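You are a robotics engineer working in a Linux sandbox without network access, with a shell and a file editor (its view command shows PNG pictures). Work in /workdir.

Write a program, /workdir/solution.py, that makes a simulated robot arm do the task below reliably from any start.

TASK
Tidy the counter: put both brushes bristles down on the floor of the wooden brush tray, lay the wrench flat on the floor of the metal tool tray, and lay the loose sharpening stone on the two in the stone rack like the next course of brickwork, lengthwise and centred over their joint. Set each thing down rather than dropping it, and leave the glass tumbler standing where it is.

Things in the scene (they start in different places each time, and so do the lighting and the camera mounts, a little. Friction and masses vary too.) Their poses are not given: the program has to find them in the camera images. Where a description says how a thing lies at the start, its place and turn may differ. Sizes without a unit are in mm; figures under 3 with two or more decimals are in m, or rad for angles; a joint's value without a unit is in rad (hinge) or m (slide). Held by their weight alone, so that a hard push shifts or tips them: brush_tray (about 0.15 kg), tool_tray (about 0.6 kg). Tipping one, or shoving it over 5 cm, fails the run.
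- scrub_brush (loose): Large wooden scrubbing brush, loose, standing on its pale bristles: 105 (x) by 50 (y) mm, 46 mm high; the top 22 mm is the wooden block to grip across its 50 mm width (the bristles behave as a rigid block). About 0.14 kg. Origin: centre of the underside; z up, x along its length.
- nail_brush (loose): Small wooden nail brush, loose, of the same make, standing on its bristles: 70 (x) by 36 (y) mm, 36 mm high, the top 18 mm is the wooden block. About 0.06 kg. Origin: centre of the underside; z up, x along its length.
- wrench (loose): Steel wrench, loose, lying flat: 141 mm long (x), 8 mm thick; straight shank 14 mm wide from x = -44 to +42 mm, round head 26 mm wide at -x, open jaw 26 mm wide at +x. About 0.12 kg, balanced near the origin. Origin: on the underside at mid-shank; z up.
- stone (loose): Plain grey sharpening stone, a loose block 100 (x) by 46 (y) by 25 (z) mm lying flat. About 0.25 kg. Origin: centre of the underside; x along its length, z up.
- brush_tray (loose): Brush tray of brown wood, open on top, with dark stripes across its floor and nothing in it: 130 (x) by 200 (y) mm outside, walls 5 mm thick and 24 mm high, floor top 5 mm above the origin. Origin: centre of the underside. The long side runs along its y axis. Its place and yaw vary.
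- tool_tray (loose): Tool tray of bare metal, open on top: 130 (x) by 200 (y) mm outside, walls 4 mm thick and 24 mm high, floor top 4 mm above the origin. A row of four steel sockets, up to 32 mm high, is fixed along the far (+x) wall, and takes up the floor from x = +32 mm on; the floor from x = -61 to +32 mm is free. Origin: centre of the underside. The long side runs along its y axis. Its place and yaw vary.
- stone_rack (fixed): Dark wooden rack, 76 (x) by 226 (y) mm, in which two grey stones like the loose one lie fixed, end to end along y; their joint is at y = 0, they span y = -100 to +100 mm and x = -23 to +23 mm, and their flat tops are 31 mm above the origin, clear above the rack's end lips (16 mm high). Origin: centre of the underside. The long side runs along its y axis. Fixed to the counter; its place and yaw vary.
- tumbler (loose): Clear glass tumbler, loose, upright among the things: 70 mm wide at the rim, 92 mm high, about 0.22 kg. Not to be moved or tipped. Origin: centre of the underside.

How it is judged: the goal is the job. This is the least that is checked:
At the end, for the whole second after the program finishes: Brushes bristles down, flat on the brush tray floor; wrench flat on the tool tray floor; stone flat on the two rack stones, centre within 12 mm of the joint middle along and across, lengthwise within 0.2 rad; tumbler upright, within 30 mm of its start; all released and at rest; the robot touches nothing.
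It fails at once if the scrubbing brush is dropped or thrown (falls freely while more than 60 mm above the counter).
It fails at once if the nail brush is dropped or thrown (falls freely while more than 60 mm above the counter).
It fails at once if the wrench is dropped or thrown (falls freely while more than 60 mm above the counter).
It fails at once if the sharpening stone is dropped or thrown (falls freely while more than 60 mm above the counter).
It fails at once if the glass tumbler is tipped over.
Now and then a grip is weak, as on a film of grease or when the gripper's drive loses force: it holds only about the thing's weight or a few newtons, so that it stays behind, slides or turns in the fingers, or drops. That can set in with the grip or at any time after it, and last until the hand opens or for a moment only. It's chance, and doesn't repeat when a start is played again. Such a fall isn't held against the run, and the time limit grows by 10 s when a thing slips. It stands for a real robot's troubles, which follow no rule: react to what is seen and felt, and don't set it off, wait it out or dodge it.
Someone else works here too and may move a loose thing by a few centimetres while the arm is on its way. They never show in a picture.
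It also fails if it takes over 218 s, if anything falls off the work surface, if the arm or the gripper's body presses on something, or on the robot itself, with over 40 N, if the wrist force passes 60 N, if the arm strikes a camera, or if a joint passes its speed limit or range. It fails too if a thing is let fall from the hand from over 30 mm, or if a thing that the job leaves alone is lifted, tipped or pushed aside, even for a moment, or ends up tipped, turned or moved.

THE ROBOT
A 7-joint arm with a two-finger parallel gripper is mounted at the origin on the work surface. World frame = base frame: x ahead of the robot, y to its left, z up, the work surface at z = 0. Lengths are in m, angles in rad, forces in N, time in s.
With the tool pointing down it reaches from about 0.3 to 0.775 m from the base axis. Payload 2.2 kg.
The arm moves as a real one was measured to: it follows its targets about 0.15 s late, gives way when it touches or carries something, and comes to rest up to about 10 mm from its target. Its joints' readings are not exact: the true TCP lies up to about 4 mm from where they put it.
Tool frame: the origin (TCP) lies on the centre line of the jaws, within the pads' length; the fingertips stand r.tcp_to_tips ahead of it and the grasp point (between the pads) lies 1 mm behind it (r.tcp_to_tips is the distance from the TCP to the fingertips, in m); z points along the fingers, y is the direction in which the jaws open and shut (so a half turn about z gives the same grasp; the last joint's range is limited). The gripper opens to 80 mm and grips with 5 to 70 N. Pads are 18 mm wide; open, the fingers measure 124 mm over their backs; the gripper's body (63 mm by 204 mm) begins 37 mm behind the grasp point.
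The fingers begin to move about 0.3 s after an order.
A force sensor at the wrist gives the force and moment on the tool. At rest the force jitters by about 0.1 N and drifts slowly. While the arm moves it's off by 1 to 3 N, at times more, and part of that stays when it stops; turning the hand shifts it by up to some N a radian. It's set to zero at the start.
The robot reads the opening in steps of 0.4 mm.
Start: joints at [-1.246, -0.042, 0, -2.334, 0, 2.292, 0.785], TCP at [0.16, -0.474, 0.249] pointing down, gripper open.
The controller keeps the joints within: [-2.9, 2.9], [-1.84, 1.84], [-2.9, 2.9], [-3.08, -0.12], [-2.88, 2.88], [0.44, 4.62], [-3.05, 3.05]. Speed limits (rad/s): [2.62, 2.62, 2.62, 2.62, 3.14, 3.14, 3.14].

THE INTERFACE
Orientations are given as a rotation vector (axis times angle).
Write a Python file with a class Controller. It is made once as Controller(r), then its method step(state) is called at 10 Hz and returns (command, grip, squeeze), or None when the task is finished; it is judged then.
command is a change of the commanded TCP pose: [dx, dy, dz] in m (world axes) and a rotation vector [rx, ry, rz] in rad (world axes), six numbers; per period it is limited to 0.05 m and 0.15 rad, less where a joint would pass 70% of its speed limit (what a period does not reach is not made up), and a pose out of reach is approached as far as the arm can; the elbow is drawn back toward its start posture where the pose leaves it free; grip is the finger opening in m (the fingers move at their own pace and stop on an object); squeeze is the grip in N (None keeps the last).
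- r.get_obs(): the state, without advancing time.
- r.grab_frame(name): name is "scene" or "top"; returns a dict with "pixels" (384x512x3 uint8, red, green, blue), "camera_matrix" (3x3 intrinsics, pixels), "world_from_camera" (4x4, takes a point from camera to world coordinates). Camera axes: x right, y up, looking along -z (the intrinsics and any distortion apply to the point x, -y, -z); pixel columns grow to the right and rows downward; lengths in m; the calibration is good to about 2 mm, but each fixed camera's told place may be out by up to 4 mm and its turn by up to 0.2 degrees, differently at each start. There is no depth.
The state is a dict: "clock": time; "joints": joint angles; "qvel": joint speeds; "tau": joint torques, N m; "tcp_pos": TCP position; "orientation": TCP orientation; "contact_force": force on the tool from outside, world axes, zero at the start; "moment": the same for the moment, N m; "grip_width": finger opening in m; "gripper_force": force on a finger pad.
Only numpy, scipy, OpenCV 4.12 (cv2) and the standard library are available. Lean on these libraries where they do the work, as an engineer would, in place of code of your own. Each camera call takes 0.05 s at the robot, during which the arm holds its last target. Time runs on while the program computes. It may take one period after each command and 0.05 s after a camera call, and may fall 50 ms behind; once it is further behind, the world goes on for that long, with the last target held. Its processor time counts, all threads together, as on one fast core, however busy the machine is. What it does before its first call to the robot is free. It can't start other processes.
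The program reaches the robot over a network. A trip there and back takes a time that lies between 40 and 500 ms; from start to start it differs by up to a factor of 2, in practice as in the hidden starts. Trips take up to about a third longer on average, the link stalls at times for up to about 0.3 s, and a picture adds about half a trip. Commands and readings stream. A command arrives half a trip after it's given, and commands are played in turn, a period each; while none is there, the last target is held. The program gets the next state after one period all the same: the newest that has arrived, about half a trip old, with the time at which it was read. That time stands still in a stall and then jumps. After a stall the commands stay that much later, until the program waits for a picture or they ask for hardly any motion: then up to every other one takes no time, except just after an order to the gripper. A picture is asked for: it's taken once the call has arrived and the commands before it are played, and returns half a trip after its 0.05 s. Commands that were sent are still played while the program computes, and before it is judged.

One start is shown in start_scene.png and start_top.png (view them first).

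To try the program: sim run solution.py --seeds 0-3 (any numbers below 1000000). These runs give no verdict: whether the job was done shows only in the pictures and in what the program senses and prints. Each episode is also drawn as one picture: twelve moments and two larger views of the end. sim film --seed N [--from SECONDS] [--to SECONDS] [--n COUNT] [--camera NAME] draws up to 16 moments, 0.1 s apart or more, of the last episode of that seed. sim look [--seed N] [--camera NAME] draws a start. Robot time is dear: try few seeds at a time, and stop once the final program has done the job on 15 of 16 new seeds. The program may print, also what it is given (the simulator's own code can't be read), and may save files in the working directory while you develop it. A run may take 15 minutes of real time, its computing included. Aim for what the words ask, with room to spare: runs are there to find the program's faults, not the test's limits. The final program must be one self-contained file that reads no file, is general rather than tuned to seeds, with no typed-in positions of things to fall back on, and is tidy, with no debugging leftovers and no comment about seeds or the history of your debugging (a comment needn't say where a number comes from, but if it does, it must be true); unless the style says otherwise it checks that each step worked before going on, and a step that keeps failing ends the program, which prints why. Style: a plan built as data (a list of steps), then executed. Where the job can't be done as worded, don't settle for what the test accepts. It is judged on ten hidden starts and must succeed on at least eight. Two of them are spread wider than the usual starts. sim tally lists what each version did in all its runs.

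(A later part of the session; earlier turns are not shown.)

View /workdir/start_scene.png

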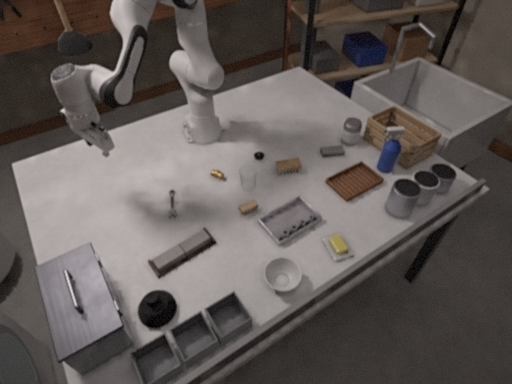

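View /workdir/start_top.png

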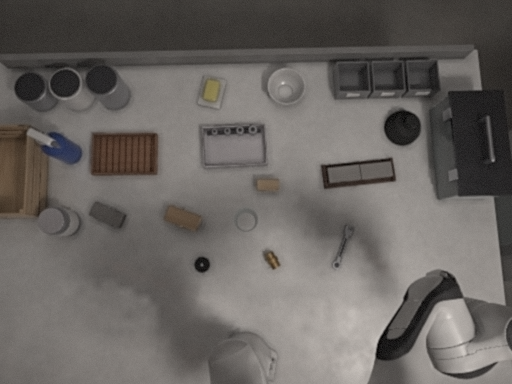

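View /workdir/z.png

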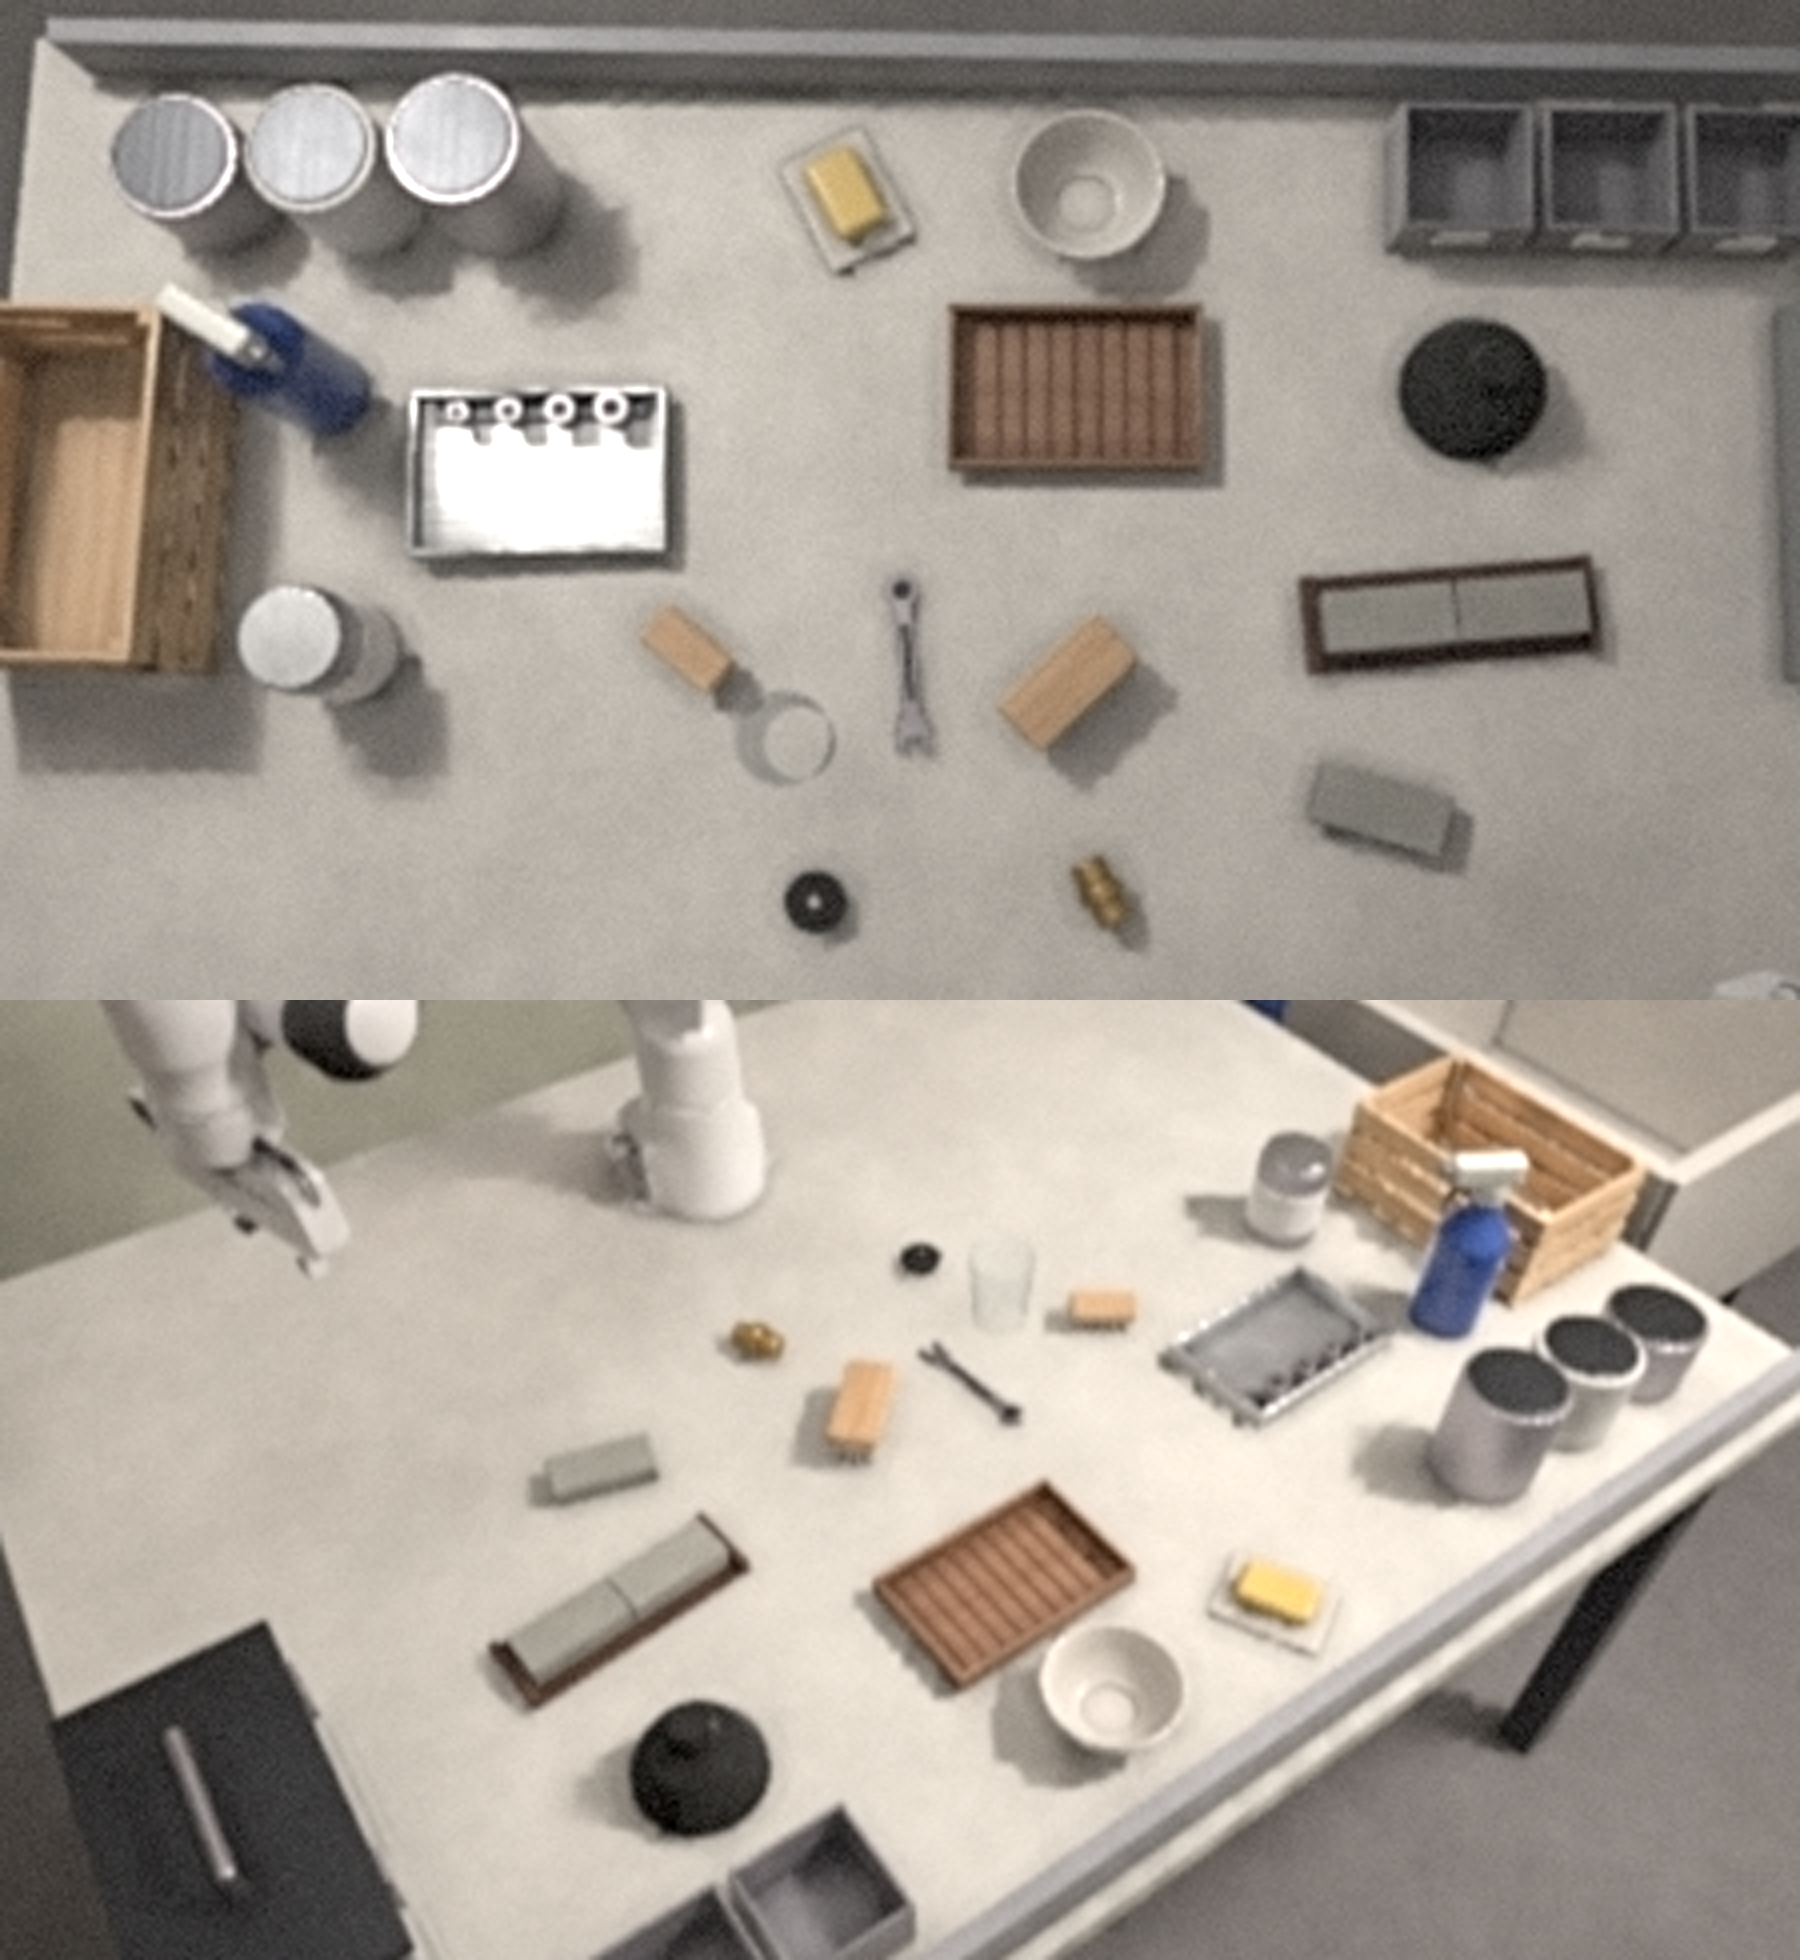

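```bash
cd /workdir; python3 - <<'E'
import pickle,cv2,numpy as np
d=pickle.load(open('data/s3.pkl','rb'))
def ray(f,u,v):
    K=f['camera_matrix'];T=f['world_from_camera']
    r=T[:3,:3]@np.array([(u-K[0,2])/K[0,0],-(v-K[1,2])/K[1,1],-1]);return T[:3,3],r
for n,a,b,w in [('jar',(289,637),(1295,1158),100),('can',(453,138),(1518,1380),132),('can2',(310,147),(1592,1345),127),('can3',(175,155),(1658,1313),124),('bowl',(1090,184),(1112,1688),150),('cup',(1473,390),(700,1768),146),('cuptop',(1500,385),(683,1735),40),('plug',(816,902),(920,1257),64),('brass',(1101,890),(757,1338),80),('soap',(846,190),(1278,1585),90),('bottle',(205,320),(1490,1162),100),('bshould',(258,350),(1478,1235),90),('bbase',(330,395),(1442,1312),80),('rim',(780,738),(1002,1255),90),('base',(798,737),(1000,1315),72),('joint',(1458,605),(618,1592),10),('bin',(1405,230),(843,1808),1)]:
    o1,r1=ray(d['top'][0],a[0]/4-.375,40+a[1]/4-.375);o2,r2=ray(d['scene'][0],30+b[0]/4-.375,80+(b[1]-1000)/4-.375)
    t=np.linalg.lstsq(np.c_[r1,-r2],o2-o1,rcond=None)[0]
    print(n,np.round(o1+t[0]*r1,3),'gap',round(np.linalg.norm(o1+t[0]*r1-o2-t[1]*r2),4),'diam',round(w/4/382.7*t[0],3))
E
```

```text
jar [0.452 0.499 0.1  ] gap 0.0057 diam 0.072
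can [0.82  0.396 0.123] gap 0.0009 diam 0.097
can2 [0.82  0.511 0.102] gap 0.0014 diam 0.095
can3 [0.82  0.623 0.083] gap 0.0017 diam 0.094
bowl [ 0.826 -0.074  0.046] gap 0.0009 diam 0.117
cup [ 0.678 -0.38   0.01 ] gap 0.0034 diam 0.115
cuptop [ 0.669 -0.387  0.057] gap 0.0057 diam 0.03
plug [0.267 0.124 0.011] gap 0.0005 diam 0.049
brass [ 0.282 -0.093  0.018] gap 0.0007 diam 0.061
soap [0.823 0.118 0.033] gap 0.0015 diam 0.071
bottle [0.652 0.52  0.207] gap 0.0 diam 0.067
bshould [0.66  0.531 0.115] gap 0.0035 diam 0.065
bbase [0.655 0.526 0.009] gap 0.0044 diam 0.064
rim [0.388 0.144 0.09 ] gap 0.001 diam 0.065
base [0.392 0.143 0.01 ] gap 0.001 diam 0.056
joint [ 0.503 -0.359  0.035] gap 0.001 diam 0.008
bin [ 0.791 -0.317  0.053] gap 0.0063 diam 0.001
```

```bash
cd /workdir; cat > dev/vis.py <<'E'
import numpy as np, cv2
from dataclasses import dataclass, field
cv2.setNumThreads(1)

def rot_z(a):
    c, s = np.cos(a), np.sin(a)
    return np.array([[c, -s, 0], [s, c, 0], [0, 0, 1.0]])

def ramp(x, lo, hi):
    return np.clip((x - lo) / (hi - lo), 0, 1)

def wrap_half(a):
    return (a + np.pi / 2) % np.pi - np.pi / 2

class View:
    """One camera picture as edge and colour maps, at twice its resolution."""
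    def __init__(self, frames, shift=(0, 0)):
        T, K = frames[0]["world_from_camera"], frames[0]["camera_matrix"]
        self.eye = T[:3, 3] + [*shift, 0]
        self.P = np.array([[2, 0, .5], [0, 2, .5], [0, 0, 1]]) @ K @ np.diag([1, -1, -1]) @ T[:3, :3].T
        rgb = np.mean([f["pixels"] for f in frames], axis=0, dtype=np.float32)
        self.rgb = rgb
        h, w = rgb.shape[:2]
        counter = cv2.medianBlur(cv2.resize(rgb, None, fx=.25, fy=.25, interpolation=cv2.INTER_AREA).astype(np.uint8), 21)
        counter = cv2.resize(counter.astype(np.float32), (w, h))
        mix = np.float32([[.3, .5, .2], [1, -1, 0], [0, 1, -1]])
        log = cv2.transform(cv2.log(rgb + 12), mix)
        light, red, yellow = cv2.split(cv2.GaussianBlur(log, (0, 0), .7) - cv2.transform(cv2.log(counter + 12), mix))
        self.raw=(light,red,yellow)
        grey = 1 - ramp(np.hypot(red, yellow), .08, .2)
        warm = ramp(red + yellow, .15, .3)
        self.colour = {
            "wood": warm * ramp(light, -.55, -.35) * ramp(red, .04, .1),
            "brown": warm * ramp(red, .1, .2),
            "stone": grey * ramp(-light, .04, .15) * ramp(light, -1, -.7),
            "grey": grey,
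            "dark": ramp(-light, .35, .65),
            "blue": ramp(-yellow, .15, .35),
            "brass": ramp(yellow, .15, .3),
            "clear": grey * (1 - ramp(np.abs(light), .15, .35)),
        }
        fine = cv2.resize(log, None, fx=2, fy=2, interpolation=cv2.INTER_CUBIC)
        fine = cv2.GaussianBlur(fine, (0, 0), 1.0)
        gx, gy = (cv2.Sobel(fine, cv2.CV_32F, *d, scale=.25) for d in ((1, 0), (0, 1)))
        share = np.float32([[1, .4, .4]])
        xx, yy, xy = (cv2.transform(a * b, share) for a, b in ((gx, gx), (gy, gy), (gx, gy)))
        self.strength = np.sqrt(xx + yy) + 1e-6
        self.direction = cv2.merge([(yy - xx) / self.strength, -2 * xy / self.strength])
        self.hidden = np.zeros((2 * h, 2 * w), np.uint8)
        self.cache = {}

    def edges(self, contrast, blur=0):
        key = contrast, blur
        if key not in self.cache:
            e = self.direction / (self.strength + contrast)[..., None]
            self.cache[key] = cv2.GaussianBlur(e, (0, 0), blur) if blur else e
        return self.cache[key]

    def project(self, points):
        c = (points - self.eye) @ self.P.T
        return c[..., :2] / c[..., 2:]

    def pixels(self, places, points):
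        a = np.float32((places - self.eye) @ self.P.T)
        b = np.float32(points @ self.P.T)
        depth = a[:, 2:] + b[:, 2]
        return (a[:, :1] + b[:, 0]) / depth, (a[:, 1:2] + b[:, 1]) / depth

STEP = 0.007
def line(a, b, w=1.0):
    a, b = np.array(a, float), np.array(b, float)
    L = np.linalg.norm(b - a)
    n = max(1, round(L / STEP))
    t = (np.arange(n)[:, None] + .5) / n
    return np.c_[a + t * (b - a), np.tile((b - a) / L, (n, 1)), np.full(n, w * L / n)]

def corners(lx, ly, z):
    return np.array([[lx, -ly, 2 * z], [lx, ly, 2 * z], [-lx, ly, 2 * z], [-lx, -ly, 2 * z]]) / 2

def frame(lx, ly, z, w=1.0):
    c = corners(lx, ly, z)
    return [line(c[i], c[(i + 1) % 4], w) for i in range(4)]

def box(eye, lx, ly, z0, z1, w=1.0):
    top, low = corners(lx, ly, z1), corners(lx, ly, z0)
    facing = [eye[0] > lx / 2, eye[1] > ly / 2, eye[0] < -lx / 2, eye[1] < -ly / 2]
    out = []
    for i in range(4):
        j = (i + 1) % 4
        out.append(line(top[i], top[j], w * (.4 if facing[i] else 1)))
        if facing[i]:
            out.append(line(low[i], low[j], .7 * w))
        if facing[i] != facing[j]:
            out.append(line(low[j], top[j], w * np.hypot(*eye[:2]) / np.linalg.norm(eye)))
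    return out

def ring(r, z, x=0.0, w=1.0, start=0.0, span=2 * np.pi):
    n = max(6, round(r * span / STEP))
    a = start + span * (np.arange(n) + .5) / n
    c, s = np.cos(a), np.sin(a)
    return np.c_[x + r * c, r * s, np.full(n, z), -s, c, 0 * a, np.full(n, w * r * span / n)]

def cone(eye, r0, z0, r1, z1, glass=False):
    a = np.arctan2(eye[1], eye[0])
    side = np.array([-np.sin(a), np.cos(a), 0])
    w = np.hypot(*eye[:2]) / np.linalg.norm(eye)
    base = ring(r0, z0) if glass else ring(r0, z0, start=a - np.pi / 2, span=np.pi)
    return [ring(r1, z1), base] + [line(k * r0 * side + [0, 0, z0], k * r1 * side + [0, 0, z1], w) for k in (-1, 1)]

def patch(lx, ly, z, x=0.0, y=0.0):
    u, v = np.meshgrid(np.linspace(-.5, .5, 4), np.linspace(-.5, .5, 4))
    return np.c_[x + lx * u.ravel(), y + ly * v.ravel(), np.full(16, z)]

def rim(lx, ly, z):
    return np.vstack(frame(lx, ly, z))[::3, :3]

def wrench_edges(eye):
    z = .005
    out = [ring(.013, z, x=-.057, start=.6, span=2 * np.pi - 1.2)]
    for k in (-1, 1):
        out += [line([-.044, k * .007, z], [.042, k * .007, z]), line([.047, k * .013, z], [.071, k * .013, z])]
    return out

def tray_edges(eye):
    return box(eye, .130, .200, 0, .024) + frame(.119, .189, .022, .5)

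def rack_edges(eye):
    return box(eye, .076, .226, 0, .008,.6) + box(eye, .046, .200, .008, .031) + [line([-.023, s, .031], [.023, s, .031], .5) for s in (-.003, .003)]

@dataclass
class Kind:
    size: tuple
    edges: object
    patches: list
    contrast: float = .05
    turn: float = np.pi
    least: float = .3

KINDS = {
    "stone_rack": Kind((.076, .226, .031), rack_edges, [("dark", rim(.064, .214, .01), .3), ("dark", patch(.025, .17, .031), -.2)]),
    "brush_tray": Kind((.130, .200, .024), tray_edges, [("brown", rim(.118, .188, .02), .3), ("brown", rim(.15, .22, .01), -.3)]),
    "tool_tray": Kind((.130, .200, .032), tray_edges, [("grey", patch(.1, .17, .005), .1)]),
    "scrub_brush": Kind((.105, .050, .046), lambda e: box(e, .105, .050, .024, .046), [("wood", patch(.093, .038, .046), .4), ("wood", rim(.125, .07, .04), -.2)]),
    "nail_brush": Kind((.070, .036, .036), lambda e: box(e, .070, .036, .018, .036), [("wood", patch(.058, .024, .036), .4), ("wood", rim(.09, .056, .03), -.2)]),
    "stone": Kind((.100, .046, .025), lambda e: box(e, .100, .046, 0, .025), [("stone", patch(.088, .034, .025), .3)], .025),
    "wrench": Kind((.141, .026, .008), wrench_edges, [("grey", patch(.12, .006, .008), .1)], turn=2 * np.pi),
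    "cup": Kind((.116, .116, .065), lambda e: [ring(.057, .01)], [("dark", patch(.07, .07, .03), .5)], turn=0),
    "bottle": Kind((.09, .09, .22), lambda e: cone(e, .033, 0, .033, .115)[1:], [("blue", np.vstack([patch(.03, .03, z) for z in (.02,.06,.1)]), .6)], turn=0),
    "can": Kind((.1, .1, .125), lambda e: cone(e, .048, 0, .048, .123), [], turn=0),
    "bowl": Kind((.12, .12, .05), lambda e: [ring(.058, .048)], [("grey", patch(.07, .07, .03), .1)],.025, turn=0),
    "jar": Kind((.084, .084, .105), lambda e: cone(e, .04, 0, .036, .1), [("grey", patch(.04, .04, .1), .1)],.025, turn=0),
    "plug": Kind((.05, .05, .02), lambda e: [ring(.023, .01)], [("dark", patch(.025, .025, .01), .4)], turn=0),
    "fitting": Kind((.06, .034, .032), lambda e: frame(.054, .028, .016), [("brass", patch(.04, .015, .02), .4), ("brass", rim(.075, .05, .02), -.4)]),
    "tumbler": Kind((.07, .07, .092), lambda e: cone(e, .029, .004, .035, .092, True), [("clear", patch(.04, .04, .04), .3)], .012, turn=0),
}

def fit_map(view, kind, places, yaw, blur=0):
    R = rot_z(yaw)
    middle = places.mean(axis=0)
    e = np.vstack(kind.edges((view.eye - middle) @ R))
    if blur:
        e = e[::2]
    points, weight = e[:, :3] @ R.T, e[:, 6] / e[:, 6].sum()
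    d = view.project(middle + points + 1e-3 * e[:, 3:6] @ R.T) - view.project(middle + points)
    twice = 2 * np.arctan2(d[:, 1], d[:, 0])
    want = np.float32(np.c_[np.cos(twice), np.sin(twice)] * weight[:, None]).ravel()
    u, v = view.pixels(places, points)
    score = cv2.remap(view.edges(kind.contrast, blur), u, v, cv2.INTER_LINEAR).reshape(len(places), -1) @ want
    for colour, spots, gain in kind.patches:
        u, v = view.pixels(places, spots @ R.T)
        score += gain * cv2.remap(view.colour[colour], u / 2 - .25, v / 2 - .25, cv2.INTER_LINEAR).mean(axis=1)
    return score

def grid(centre, reach, n):
    t = np.linspace(-reach, reach, n)
    u, v = np.meshgrid(t, t)
    return centre + np.c_[u.ravel(), v.ravel(), np.zeros(n * n)]

def refine(views, kind, pos, yaw, reach=.008):
    turn = reach / max(kind.size[:2]) * 2 if kind.turn else 0
    for k in (1, .5, .25, .1):
        places = grid(pos, k * reach, 7)
        yaws = yaw + k * turn * np.array([-1, 0, 1] if turn else [0])
        s = np.array([np.mean([fit_map(v, kind, places, a) for v in views], axis=0) for a in yaws])
        i, j = np.unravel_index(s.argmax(), s.shape)
        pos, yaw = places[j], yaws[i]
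    return s.max(), pos, yaw

def search(views, kind, places, tries=4):
    n = max(1, round(kind.turn * max(kind.size[:2]) / .016))
    yaws = np.linspace(-np.pi / 2, kind.turn - np.pi / 2, n, endpoint=False)
    s = np.array([fit_map(views[0], kind, places, a, 1.5) for a in yaws])
    best, which = s.max(axis=0), s.argmax(axis=0)
    found = []
    for _ in range(tries if kind.turn else 3*tries):
        j = best.argmax()
        found.append(refine(views, kind, places[j], yaws[which[j]]))
        best[np.linalg.norm(places - places[j], axis=1) < .015] = -9
    return sorted(found, key=lambda f: -f[0])

def outside(kind,pos,yaw,pts):
    q=(pts-pos)@rot_z(yaw)
    if not kind.turn: return np.hypot(q[:,0],q[:,1])-kind.size[0]/2
    d=np.abs(q[:,:2])-np.array(kind.size[:2])/2
    return np.hypot(*np.maximum(d,0).T)+np.minimum(d.max(1),0)
E
cat > dev/t1.py <<'E'
import sys,pickle,time; sys.path.insert(0,'dev')
from vis import *
from multiprocessing import Pool
def go(s):
    d=pickle.load(open(f'data/s{s}.pkl','rb'));t=time.process_time()
    V=[View(d['top']),View(d['scene'])]
    X,Y=np.meshgrid(np.arange(.15,.87,.007),np.arange(-.6,.6,.007));pl=np.c_[X.ravel(),Y.ravel(),0*X.ravel()]
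    pl=pl[np.hypot(pl[:,0],pl[:,1])>.22]
    out={};txt=f'{s:2d} '
    for n,k in KINDS.items():
        ok=np.ones(len(pl),bool) if n in('can','bowl','cup','bottle','jar') else (np.hypot(pl[:,0],pl[:,1])<.8)&(abs(pl[:,1])<.52)
        for m,(sc,p,a,*_) in out.items(): ok&=outside(KINDS[m],p,a,pl)>min(k.size[:2])*.4
        f=search(V,k,pl[ok]);sc,p,a=f[0]
        sec=max([g[0] for g in f if np.linalg.norm(g[1]-p)>.03]+[0])
        sep=[refine([v],k,p,a) for v in V]
        out[n]=(sc,p,a,sep)
        txt+=f'{n[:5]} {sc:.2f}/{sec:.2f} '
    im=V[0].rgb[...,::-1].astype('u1');im=cv2.resize(im,None,fx=2,fy=2,interpolation=cv2.INTER_CUBIC)
    for n,(sc,p,a,_) in out.items():
        e=np.vstack(KINDS[n].edges((V[0].eye-p)@rot_z(a)))
        for q in V[0].project(e[:,:3]@rot_z(a).T+p): im[int(np.clip(q[1]+.5,0,767)),int(np.clip(q[0]+.5,0,1023))]=(0,255,0)
        cv2.putText(im,n[:7],tuple(int(x) for x in V[0].project(p)+[-20,-25]),0,.45,(0,255,255))
    return txt+f' t={time.process_time()-t:.1f}',out,im[130:600,60:920]
if __name__=='__main__':
    R=Pool(4).map(go,range(24))
    for r in R: print(r[0])
    pickle.dump([r[1] for r in R],open('det.pkl','wb'))
    for b in range(3): cv2.imwrite(f'r{b}.png',np.vstack([np.hstack([r[2] for r in R[8*b+2*i:8*b+2*i+2]]) for i in range(4)]))
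    for s in range(24):
        print(s,*[ (n[:5]+str(np.round(1e3*(R[s][1][n][3][1][1]-R[s][1][n][3][0][1])[:2]).astype(int))).ljust(15) for n in list(KINDS)[:7]+['plug','tumbler']])
E
export OMP_NUM_THREADS=1 OPENBLAS_NUM_THREADS=1; python3 dev/t1.py
```

View /workdir/r0.png

```text
 0 stone 0.75/0.00 brush 0.78/0.53 tool_ 0.63/0.00 scrub 0.63/0.49 nail_ 0.63/0.42 stone 0.90/0.00 wrenc 0.53/0.52 cup 1.22/0.50 bottl 1.13/0.55 can 0.49/0.34 bowl 0.72/0.53 jar 0.66/0.45 plug 0.98/0.57 fitti 0.54/0.26 tumbl 0.76/0.44  t=4.4
 1 stone 0.88/0.00 brush 0.84/0.57 tool_ 0.57/0.00 scrub 0.59/0.33 nail_ 0.52/0.34 stone 0.96/0.00 wrenc 0.63/0.62 cup 1.19/0.37 bottl 1.31/0.36 can 0.48/0.22 bowl 0.69/0.56 jar 0.75/0.44 plug 1.19/0.54 fitti 0.64/0.33 tumbl 0.65/0.44  t=4.3
 2 stone 0.83/0.00 brush 0.89/0.52 tool_ 0.62/0.00 scrub 0.80/0.34 nail_ 0.67/0.67 stone 1.00/0.74 wrenc 0.66/0.53 cup 1.28/0.35 bottl 1.15/0.40 can 0.56/0.30 bowl 0.75/0.51 jar 0.65/0.44 plug 1.23/0.67 fitti 0.62/0.43 tumbl 0.94/0.49  t=4.0
 3 stone 0.95/0.00 brush 0.86/0.52 tool_ 0.62/0.00 scrub 0.67/0.00 nail_ 0.59/0.33 stone 0.92/0.62 wrenc 0.74/0.56 cup 1.35/0.48 bottl 1.16/0.39 can 0.61/0.30 bowl 0.85/0.59 jar 0.73/0.47 plug 1.25/0.56 fitti 0.61/0.28 tumbl 0.81/0.50  t=4.2
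 4 stone 0.87/0.00 brush 0.80/0.47 tool_ 0.50/0.00 scrub 0.80/0.00 nail_ 0.61/0.53 stone 0.97/0.00 wrenc 0.66/0.54 cup 1.33/0.33 bottl 1.28/0.36 can 0.55/0.31 bowl 0.64/0.53 jar 0.58/0.47 plug 1.21/0.42 fitti 0.67/0.64 tumbl 0.70/0.46  t=4.2
 5 stone 0.91/0.00 brush 0.90/0.00 tool_ 0.61/0.00 scrub 0.72/0.33 nail_ 0.65/0.56 stone 0.89/0.47 wrenc 0.63/0.56 cup 1.31/0.52 bottl 1.19/0.38 can 0.49/0.33 bowl 0.84/0.54 jar 0.70/0.44 plug 1.21/0.63 fitti 0.62/0.60 tumbl 0.84/0.49  t=4.4
 6 stone 0.83/0.53 brush 0.76/0.43 tool_ 0.54/0.00 scrub 0.60/0.35 nail_ 0.50/0.47 stone 0.95/0.44 wrenc 0.58/0.58 cup 1.29/0.37 bottl 1.25/0.54 can 0.50/0.29 bowl 0.62/0.51 jar 0.61/0.46 plug 1.21/0.36 fitti 0.58/0.26 tumbl 0.73/0.49  t=4.3
 7 stone 0.86/0.00 brush 0.86/0.51 tool_ 0.60/0.41 scrub 0.61/0.40 nail_ 0.73/0.55 stone 0.94/0.52 wrenc 0.78/0.56 cup 1.29/0.48 bottl 1.17/0.42 can 0.55/0.25 bowl 0.85/0.54 jar 0.57/0.44 plug 1.25/0.42 fitti 0.68/0.62 tumbl 0.86/0.51  t=4.2
 8 stone 0.88/0.00 brush 0.73/0.47 tool_ 0.46/0.33 scrub 0.59/0.31 nail_ 0.33/0.27 stone 0.94/0.00 wrenc 0.65/0.61 cup 1.24/0.43 bottl 1.31/0.61 can 0.50/0.21 bowl 0.73/0.55 jar 0.67/0.44 plug 1.14/0.49 fitti 0.63/0.27 tumbl 0.69/0.48  t=4.4
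 9 stone 0.85/0.00 brush 0.87/0.49 tool_ 0.62/0.00 scrub 0.68/0.39 nail_ 0.71/0.50 stone 1.00/0.58 wrenc 0.61/0.47 cup 1.30/0.50 bottl 1.15/0.51 can 0.51/0.35 bowl 0.77/0.53 jar 0.61/0.43 plug 1.13/0.63 fitti 0.66/0.22 tumbl 0.86/0.46  t=4.1
10 stone 0.85/0.00 brush 0.74/0.00 tool_ 0.53/0.00 scrub 0.65/0.32 nail_ 0.51/0.37 stone 0.94/0.00 wrenc 0.54/0.53 cup 1.26/0.38 bottl 1.21/0.50 can 0.47/0.29 bowl 0.73/0.53 jar 0.56/0.46 plug 1.12/0.34 fitti 0.66/0.52 tumbl 0.83/0.52  t=4.0
11 stone 0.92/0.00 brush 0.89/0.00 tool_ 0.53/0.31 scrub 0.75/0.39 nail_ 0.69/0.44 stone 1.04/0.00 wrenc 0.68/0.59 cup 1.33/0.37 bottl 1.38/0.59 can 0.52/0.25 bowl 0.59/0.54 jar 0.66/0.50 plug 1.27/0.42 fitti 0.59/0.43 tumbl 0.62/0.48  t=4.3
12 stone 0.89/0.00 brush 0.86/0.00 tool_ 0.51/0.33 scrub 0.57/0.30 nail_ 0.54/0.47 stone 0.79/0.38 wrenc 0.61/0.57 cup 1.07/0.50 bottl 1.29/0.62 can 0.52/0.22 bowl 0.82/0.58 jar 0.64/0.48 plug 1.08/0.33 fitti 0.76/0.58 tumbl 0.80/0.48  t=4.2
13 stone 0.82/0.00 brush 0.80/0.45 tool_ 0.60/0.32 scrub 0.70/0.36 nail_ 0.55/0.52 stone 1.03/0.36 wrenc 0.69/0.56 cup 1.31/0.34 bottl 1.10/0.35 can 0.47/0.27 bowl 0.80/0.52 jar 0.68/0.41 plug 1.21/0.47 fitti 0.68/0.56 tumbl 0.92/0.56  t=4.1
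14 stone 0.92/0.00 brush 0.76/0.56 tool_ 0.66/0.00 scrub 0.64/0.30 nail_ 0.57/0.37 stone 0.99/0.34 wrenc 0.74/0.63 cup 1.29/0.42 bottl 1.16/0.34 can 0.60/0.28 bowl 0.65/0.53 jar 0.61/0.50 plug 1.25/0.57 fitti 0.50/0.30 tumbl 0.85/0.44  t=4.2
15 stone 0.94/0.57 brush 0.81/0.58 tool_ 0.68/0.00 scrub 0.70/0.28 nail_ 0.60/0.41 stone 1.03/0.00 wrenc 0.59/0.55 cup 1.22/0.47 bottl 1.27/0.46 can 0.59/0.25 bowl 0.75/0.56 jar 0.60/0.47 plug 1.24/0.47 fitti 0.54/0.30 tumbl 0.82/0.54  t=4.3
16 stone 0.89/0.00 brush 0.80/0.47 tool_ 0.59/0.32 scrub 0.64/0.00 nail_ 0.51/0.49 stone 0.79/0.31 wrenc 0.58/0.58 cup 1.18/0.47 bottl 1.26/0.57 can 0.52/0.27 bowl 0.73/0.52 jar 0.61/0.44 plug 1.18/0.40 fitti 0.69/0.61 tumbl 0.65/0.55  t=4.2
17 stone 0.81/0.00 brush 0.63/0.46 tool_ 0.56/0.00 scrub 0.65/0.29 nail_ 0.49/0.41 stone 0.89/0.00 wrenc 0.73/0.49 cup 1.15/0.42 bottl 1.12/0.31 can 0.39/0.23 bowl 0.70/0.53 jar 0.80/0.41 plug 1.09/0.52 fitti 0.47/0.27 tumbl 0.78/0.46  t=4.1
18 stone 0.86/0.00 brush 0.71/0.39 tool_ 0.49/0.00 scrub 0.59/0.27 nail_ 0.41/0.40 stone 0.84/0.48 wrenc 0.69/0.59 cup 1.25/0.44 bottl 1.36/0.00 can 0.49/0.26 bowl 0.64/0.53 jar 0.63/0.45 plug 1.22/0.38 fitti 0.75/0.53 tumbl 0.66/0.54  t=4.1
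19 stone 0.83/0.00 brush 0.82/0.46 tool_ 0.56/0.29 scrub 0.70/0.34 nail_ 0.67/0.62 stone 0.98/0.31 wrenc 0.79/0.50 cup 1.29/0.46 bottl 1.27/0.53 can 0.55/0.28 bowl 0.80/0.53 jar 0.55/0.47 plug 1.19/0.40 fitti 0.66/0.60 tumbl 0.77/0.47  t=4.1
20 stone 0.95/0.00 brush 0.82/0.46 tool_ 0.57/0.00 scrub 0.65/0.39 nail_ 0.55/0.44 stone 0.91/0.52 wrenc 0.64/0.61 cup 1.30/0.37 bottl 1.28/0.38 can 0.50/0.24 bowl 0.78/0.53 jar 0.66/0.48 plug 1.27/0.45 fitti 0.52/0.26 tumbl 0.76/0.48  t=4.1
21 stone 0.88/0.00 brush 0.82/0.52 tool_ 0.62/0.00 scrub 0.64/0.31 nail_ 0.56/0.38 stone 0.94/0.36 wrenc 0.75/0.59 cup 1.29/0.36 bottl 1.07/0.40 can 0.57/0.32 bowl 0.78/0.52 jar 0.57/0.46 plug 1.19/0.56 fitti 0.56/0.35 tumbl 0.89/0.43  t=4.2
22 stone 0.91/0.56 brush 0.81/0.53 tool_ 0.63/0.37 scrub 0.60/0.34 nail_ 0.45/0.42 stone 0.97/0.51 wrenc 0.59/0.58 cup 1.27/0.41 bottl 1.22/0.43 can 0.57/0.31 bowl 0.79/0.52 jar 0.57/0.45 plug 1.22/0.25 fitti 0.35/0.34 tumbl 0.77/0.47  t=4.1
23 stone 0.86/0.00 brush 0.79/0.48 tool_ 0.59/0.00 scrub 0.70/0.31 nail_ 0.55/0.49 stone 0.96/0.52 wrenc 0.57/0.55 cup 1.25/0.40 bottl 1.25/0.36 can 0.57/0.28 bowl 0.71/0.56 jar 0.66/0.48 plug 1.23/0.54 fitti 0.54/0.29 tumbl 0.80/0.48  t=4.1
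0 stone[-11   3]  brush[-6 -1]    tool_[0 0]      scrub[-6 -2]    nail_[-5 -3]    stone[-9  2]    wrenc[-6  6]    plug[-12   5]   tumbl[-7  3]   
1 stone[ 5 -4]    brush[ 6 -6]    tool_[ 7 -7]    scrub[  7 -16]  nail_[ 16 -11]  stone[ 6 -4]    wrenc[ 3 -4]    plug[ 4 -6]     tumbl[ 7 -8]   
2 stone[-7  5]    brush[-3  2]    tool_[-4  1]    scrub[ 0 -4]    nail_[ 8 -4]    stone[-3  2]    wrenc[-9 -3]    plug[-4  3]     tumbl[-4  2]   
3 stone[0 3]      brush[ 2 -1]    tool_[  2 -12]  scrub[ 8 -5]    nail_[ 7 -6]    stone[1 2]      wrenc[-2 -4]    plug[ 1 -2]     tumbl[5 0]     
4 stone[-2  7]    brush[2 1]      tool_[5 3]      scrub[3 0]      nail_[ 2 -2]    stone[-3  3]    wrenc[-3  0]    plug[-5  2]     tumbl[1 0]     
5 stone[-3 -1]    brush[ 4 -3]    tool_[ 6 -9]    scrub[ 3 -6]    nail_[ 4 -7]    stone[ 1 -7]    wrenc[ 1 -4]    plug[ 0 -4]     tumbl[ 3 -8]   
6 stone[4 6]      brush[6 2]      tool_[ 4 -4]    scrub[14 -7]    nail_[ 7 -6]    stone[5 0]      wrenc[-2 -3]    plug[1 2]       tumbl[4 3]     
7 stone[1 6]      brush[1 3]      tool_[7 2]      scrub[5 3]      nail_[3 0]      stone[1 2]      wrenc[0 2]      plug[-2  4]     tumbl[1 3]     
8 stone[7 1]      brush[9 0]      tool_[ 12 -10]  scrub[11 -8]    nail_[ 17 -16]  stone[10 -3]    wrenc[ 6 -1]    plug[10 -2]     tumbl[11  1]   
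9 stone[-8 -2]    brush[-3  3]    tool_[ 1 -3]    scrub[-6  1]    nail_[ 5 -4]    stone[-3 -1]    wrenc[-9  4]    plug[-7  0]     tumbl[-3  2]   
10 stone[3 4]      brush[5 3]      tool_[-2  7]    scrub[8 0]      nail_[ 7 -2]    stone[7 2]      wrenc[ 7 -1]    plug[2 3]       tumbl[5 2]     
11 stone[ 2 -1]    brush[ 3 -5]    tool_[  8 -10]  scrub[ 7 -8]    nail_[7 0]      stone[ 2 -2]    wrenc[ 1 -4]    plug[ 1 -2]     tumbl[ 5 -6]   
12 stone[ 3 -3]    brush[ 8 -5]    tool_[ 8 -8]    scrub[ 16 -11]  nail_[10 -5]    stone[ 8 -3]    wrenc[ 8 -8]    plug[ 9 -5]     tumbl[11 -5]   
13 stone[ 0 -3]    brush[-2 -4]    tool_[ 0 -4]    scrub[ 2 -6]    nail_[ 1 -9]    stone[ 0 -2]    wrenc[-2 -7]    plug[-1 -3]     tumbl[ 1 -4]   
14 stone[0 2]      brush[ 2 -1]    tool_[-2  5]    scrub[2 2]      nail_[ 5 -2]    stone[3 0]      wrenc[3 1]      plug[0 0]       tumbl[ 1 -1]   
15 stone[ 1 -1]    brush[ 3 -3]    tool_[3 1]      scrub[ 6 -1]    nail_[ 5 -2]    stone[1 0]      wrenc[-10   1]  plug[2 0]       tumbl[4 3]     
16 stone[4 6]      brush[9 6]      tool_[8 1]      scrub[13  2]    nail_[7 5]      stone[9 6]      wrenc[9 9]      plug[6 7]       tumbl[7 7]     
17 stone[ 7 -3]    brush[9 3]      tool_[12 -9]    scrub[ 8 -9]    nail_[ 13 -12]  stone[ 9 -9]    wrenc[10 -8]    plug[ 7 -7]     tumbl[10 -8]   
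18 stone[5 3]      brush[ 9 -2]    tool_[12 -9]    scrub[11 -3]    nail_[10 -3]    stone[ 9 -2]    wrenc[8 3]      plug[6 1]       tumbl[ 5 -2]   
19 stone[-7 -4]    brush[-2 -2]    tool_[-3 -7]    scrub[ 0 -3]    nail_[ 1 -1]    stone[-5  0]    wrenc[-8 -1]    plug[-6 -2]     tumbl[-2  0]   
20 stone[4 2]      brush[ 5 -2]    tool_[-5 -3]    scrub[ 9 -4]    nail_[19 -5]    stone[ 7 -3]    wrenc[1 1]      plug[4 0]       tumbl[ 8 -3]   
21 stone[-6  1]    brush[-4 -4]    tool_[0 2]      scrub[-2 -6]    nail_[-4 -7]    stone[-6 -2]    wrenc[-5  1]    plug[-7 -2]     tumbl[-5 -3]   
22 stone[-2  5]    brush[-3  5]    tool_[-2  0]    scrub[-3  4]    nail_[ 8 -8]    stone[3 2]      wrenc[10 12]    plug[-3  3]     tumbl[-3  8]   
23 stone[-3  9]    brush[1 5]      tool_[2 5]      scrub[3 1]      nail_[ 7 -1]    stone[1 3]      wrenc[-6  8]    plug[-1  4]     tumbl[2 2]
```

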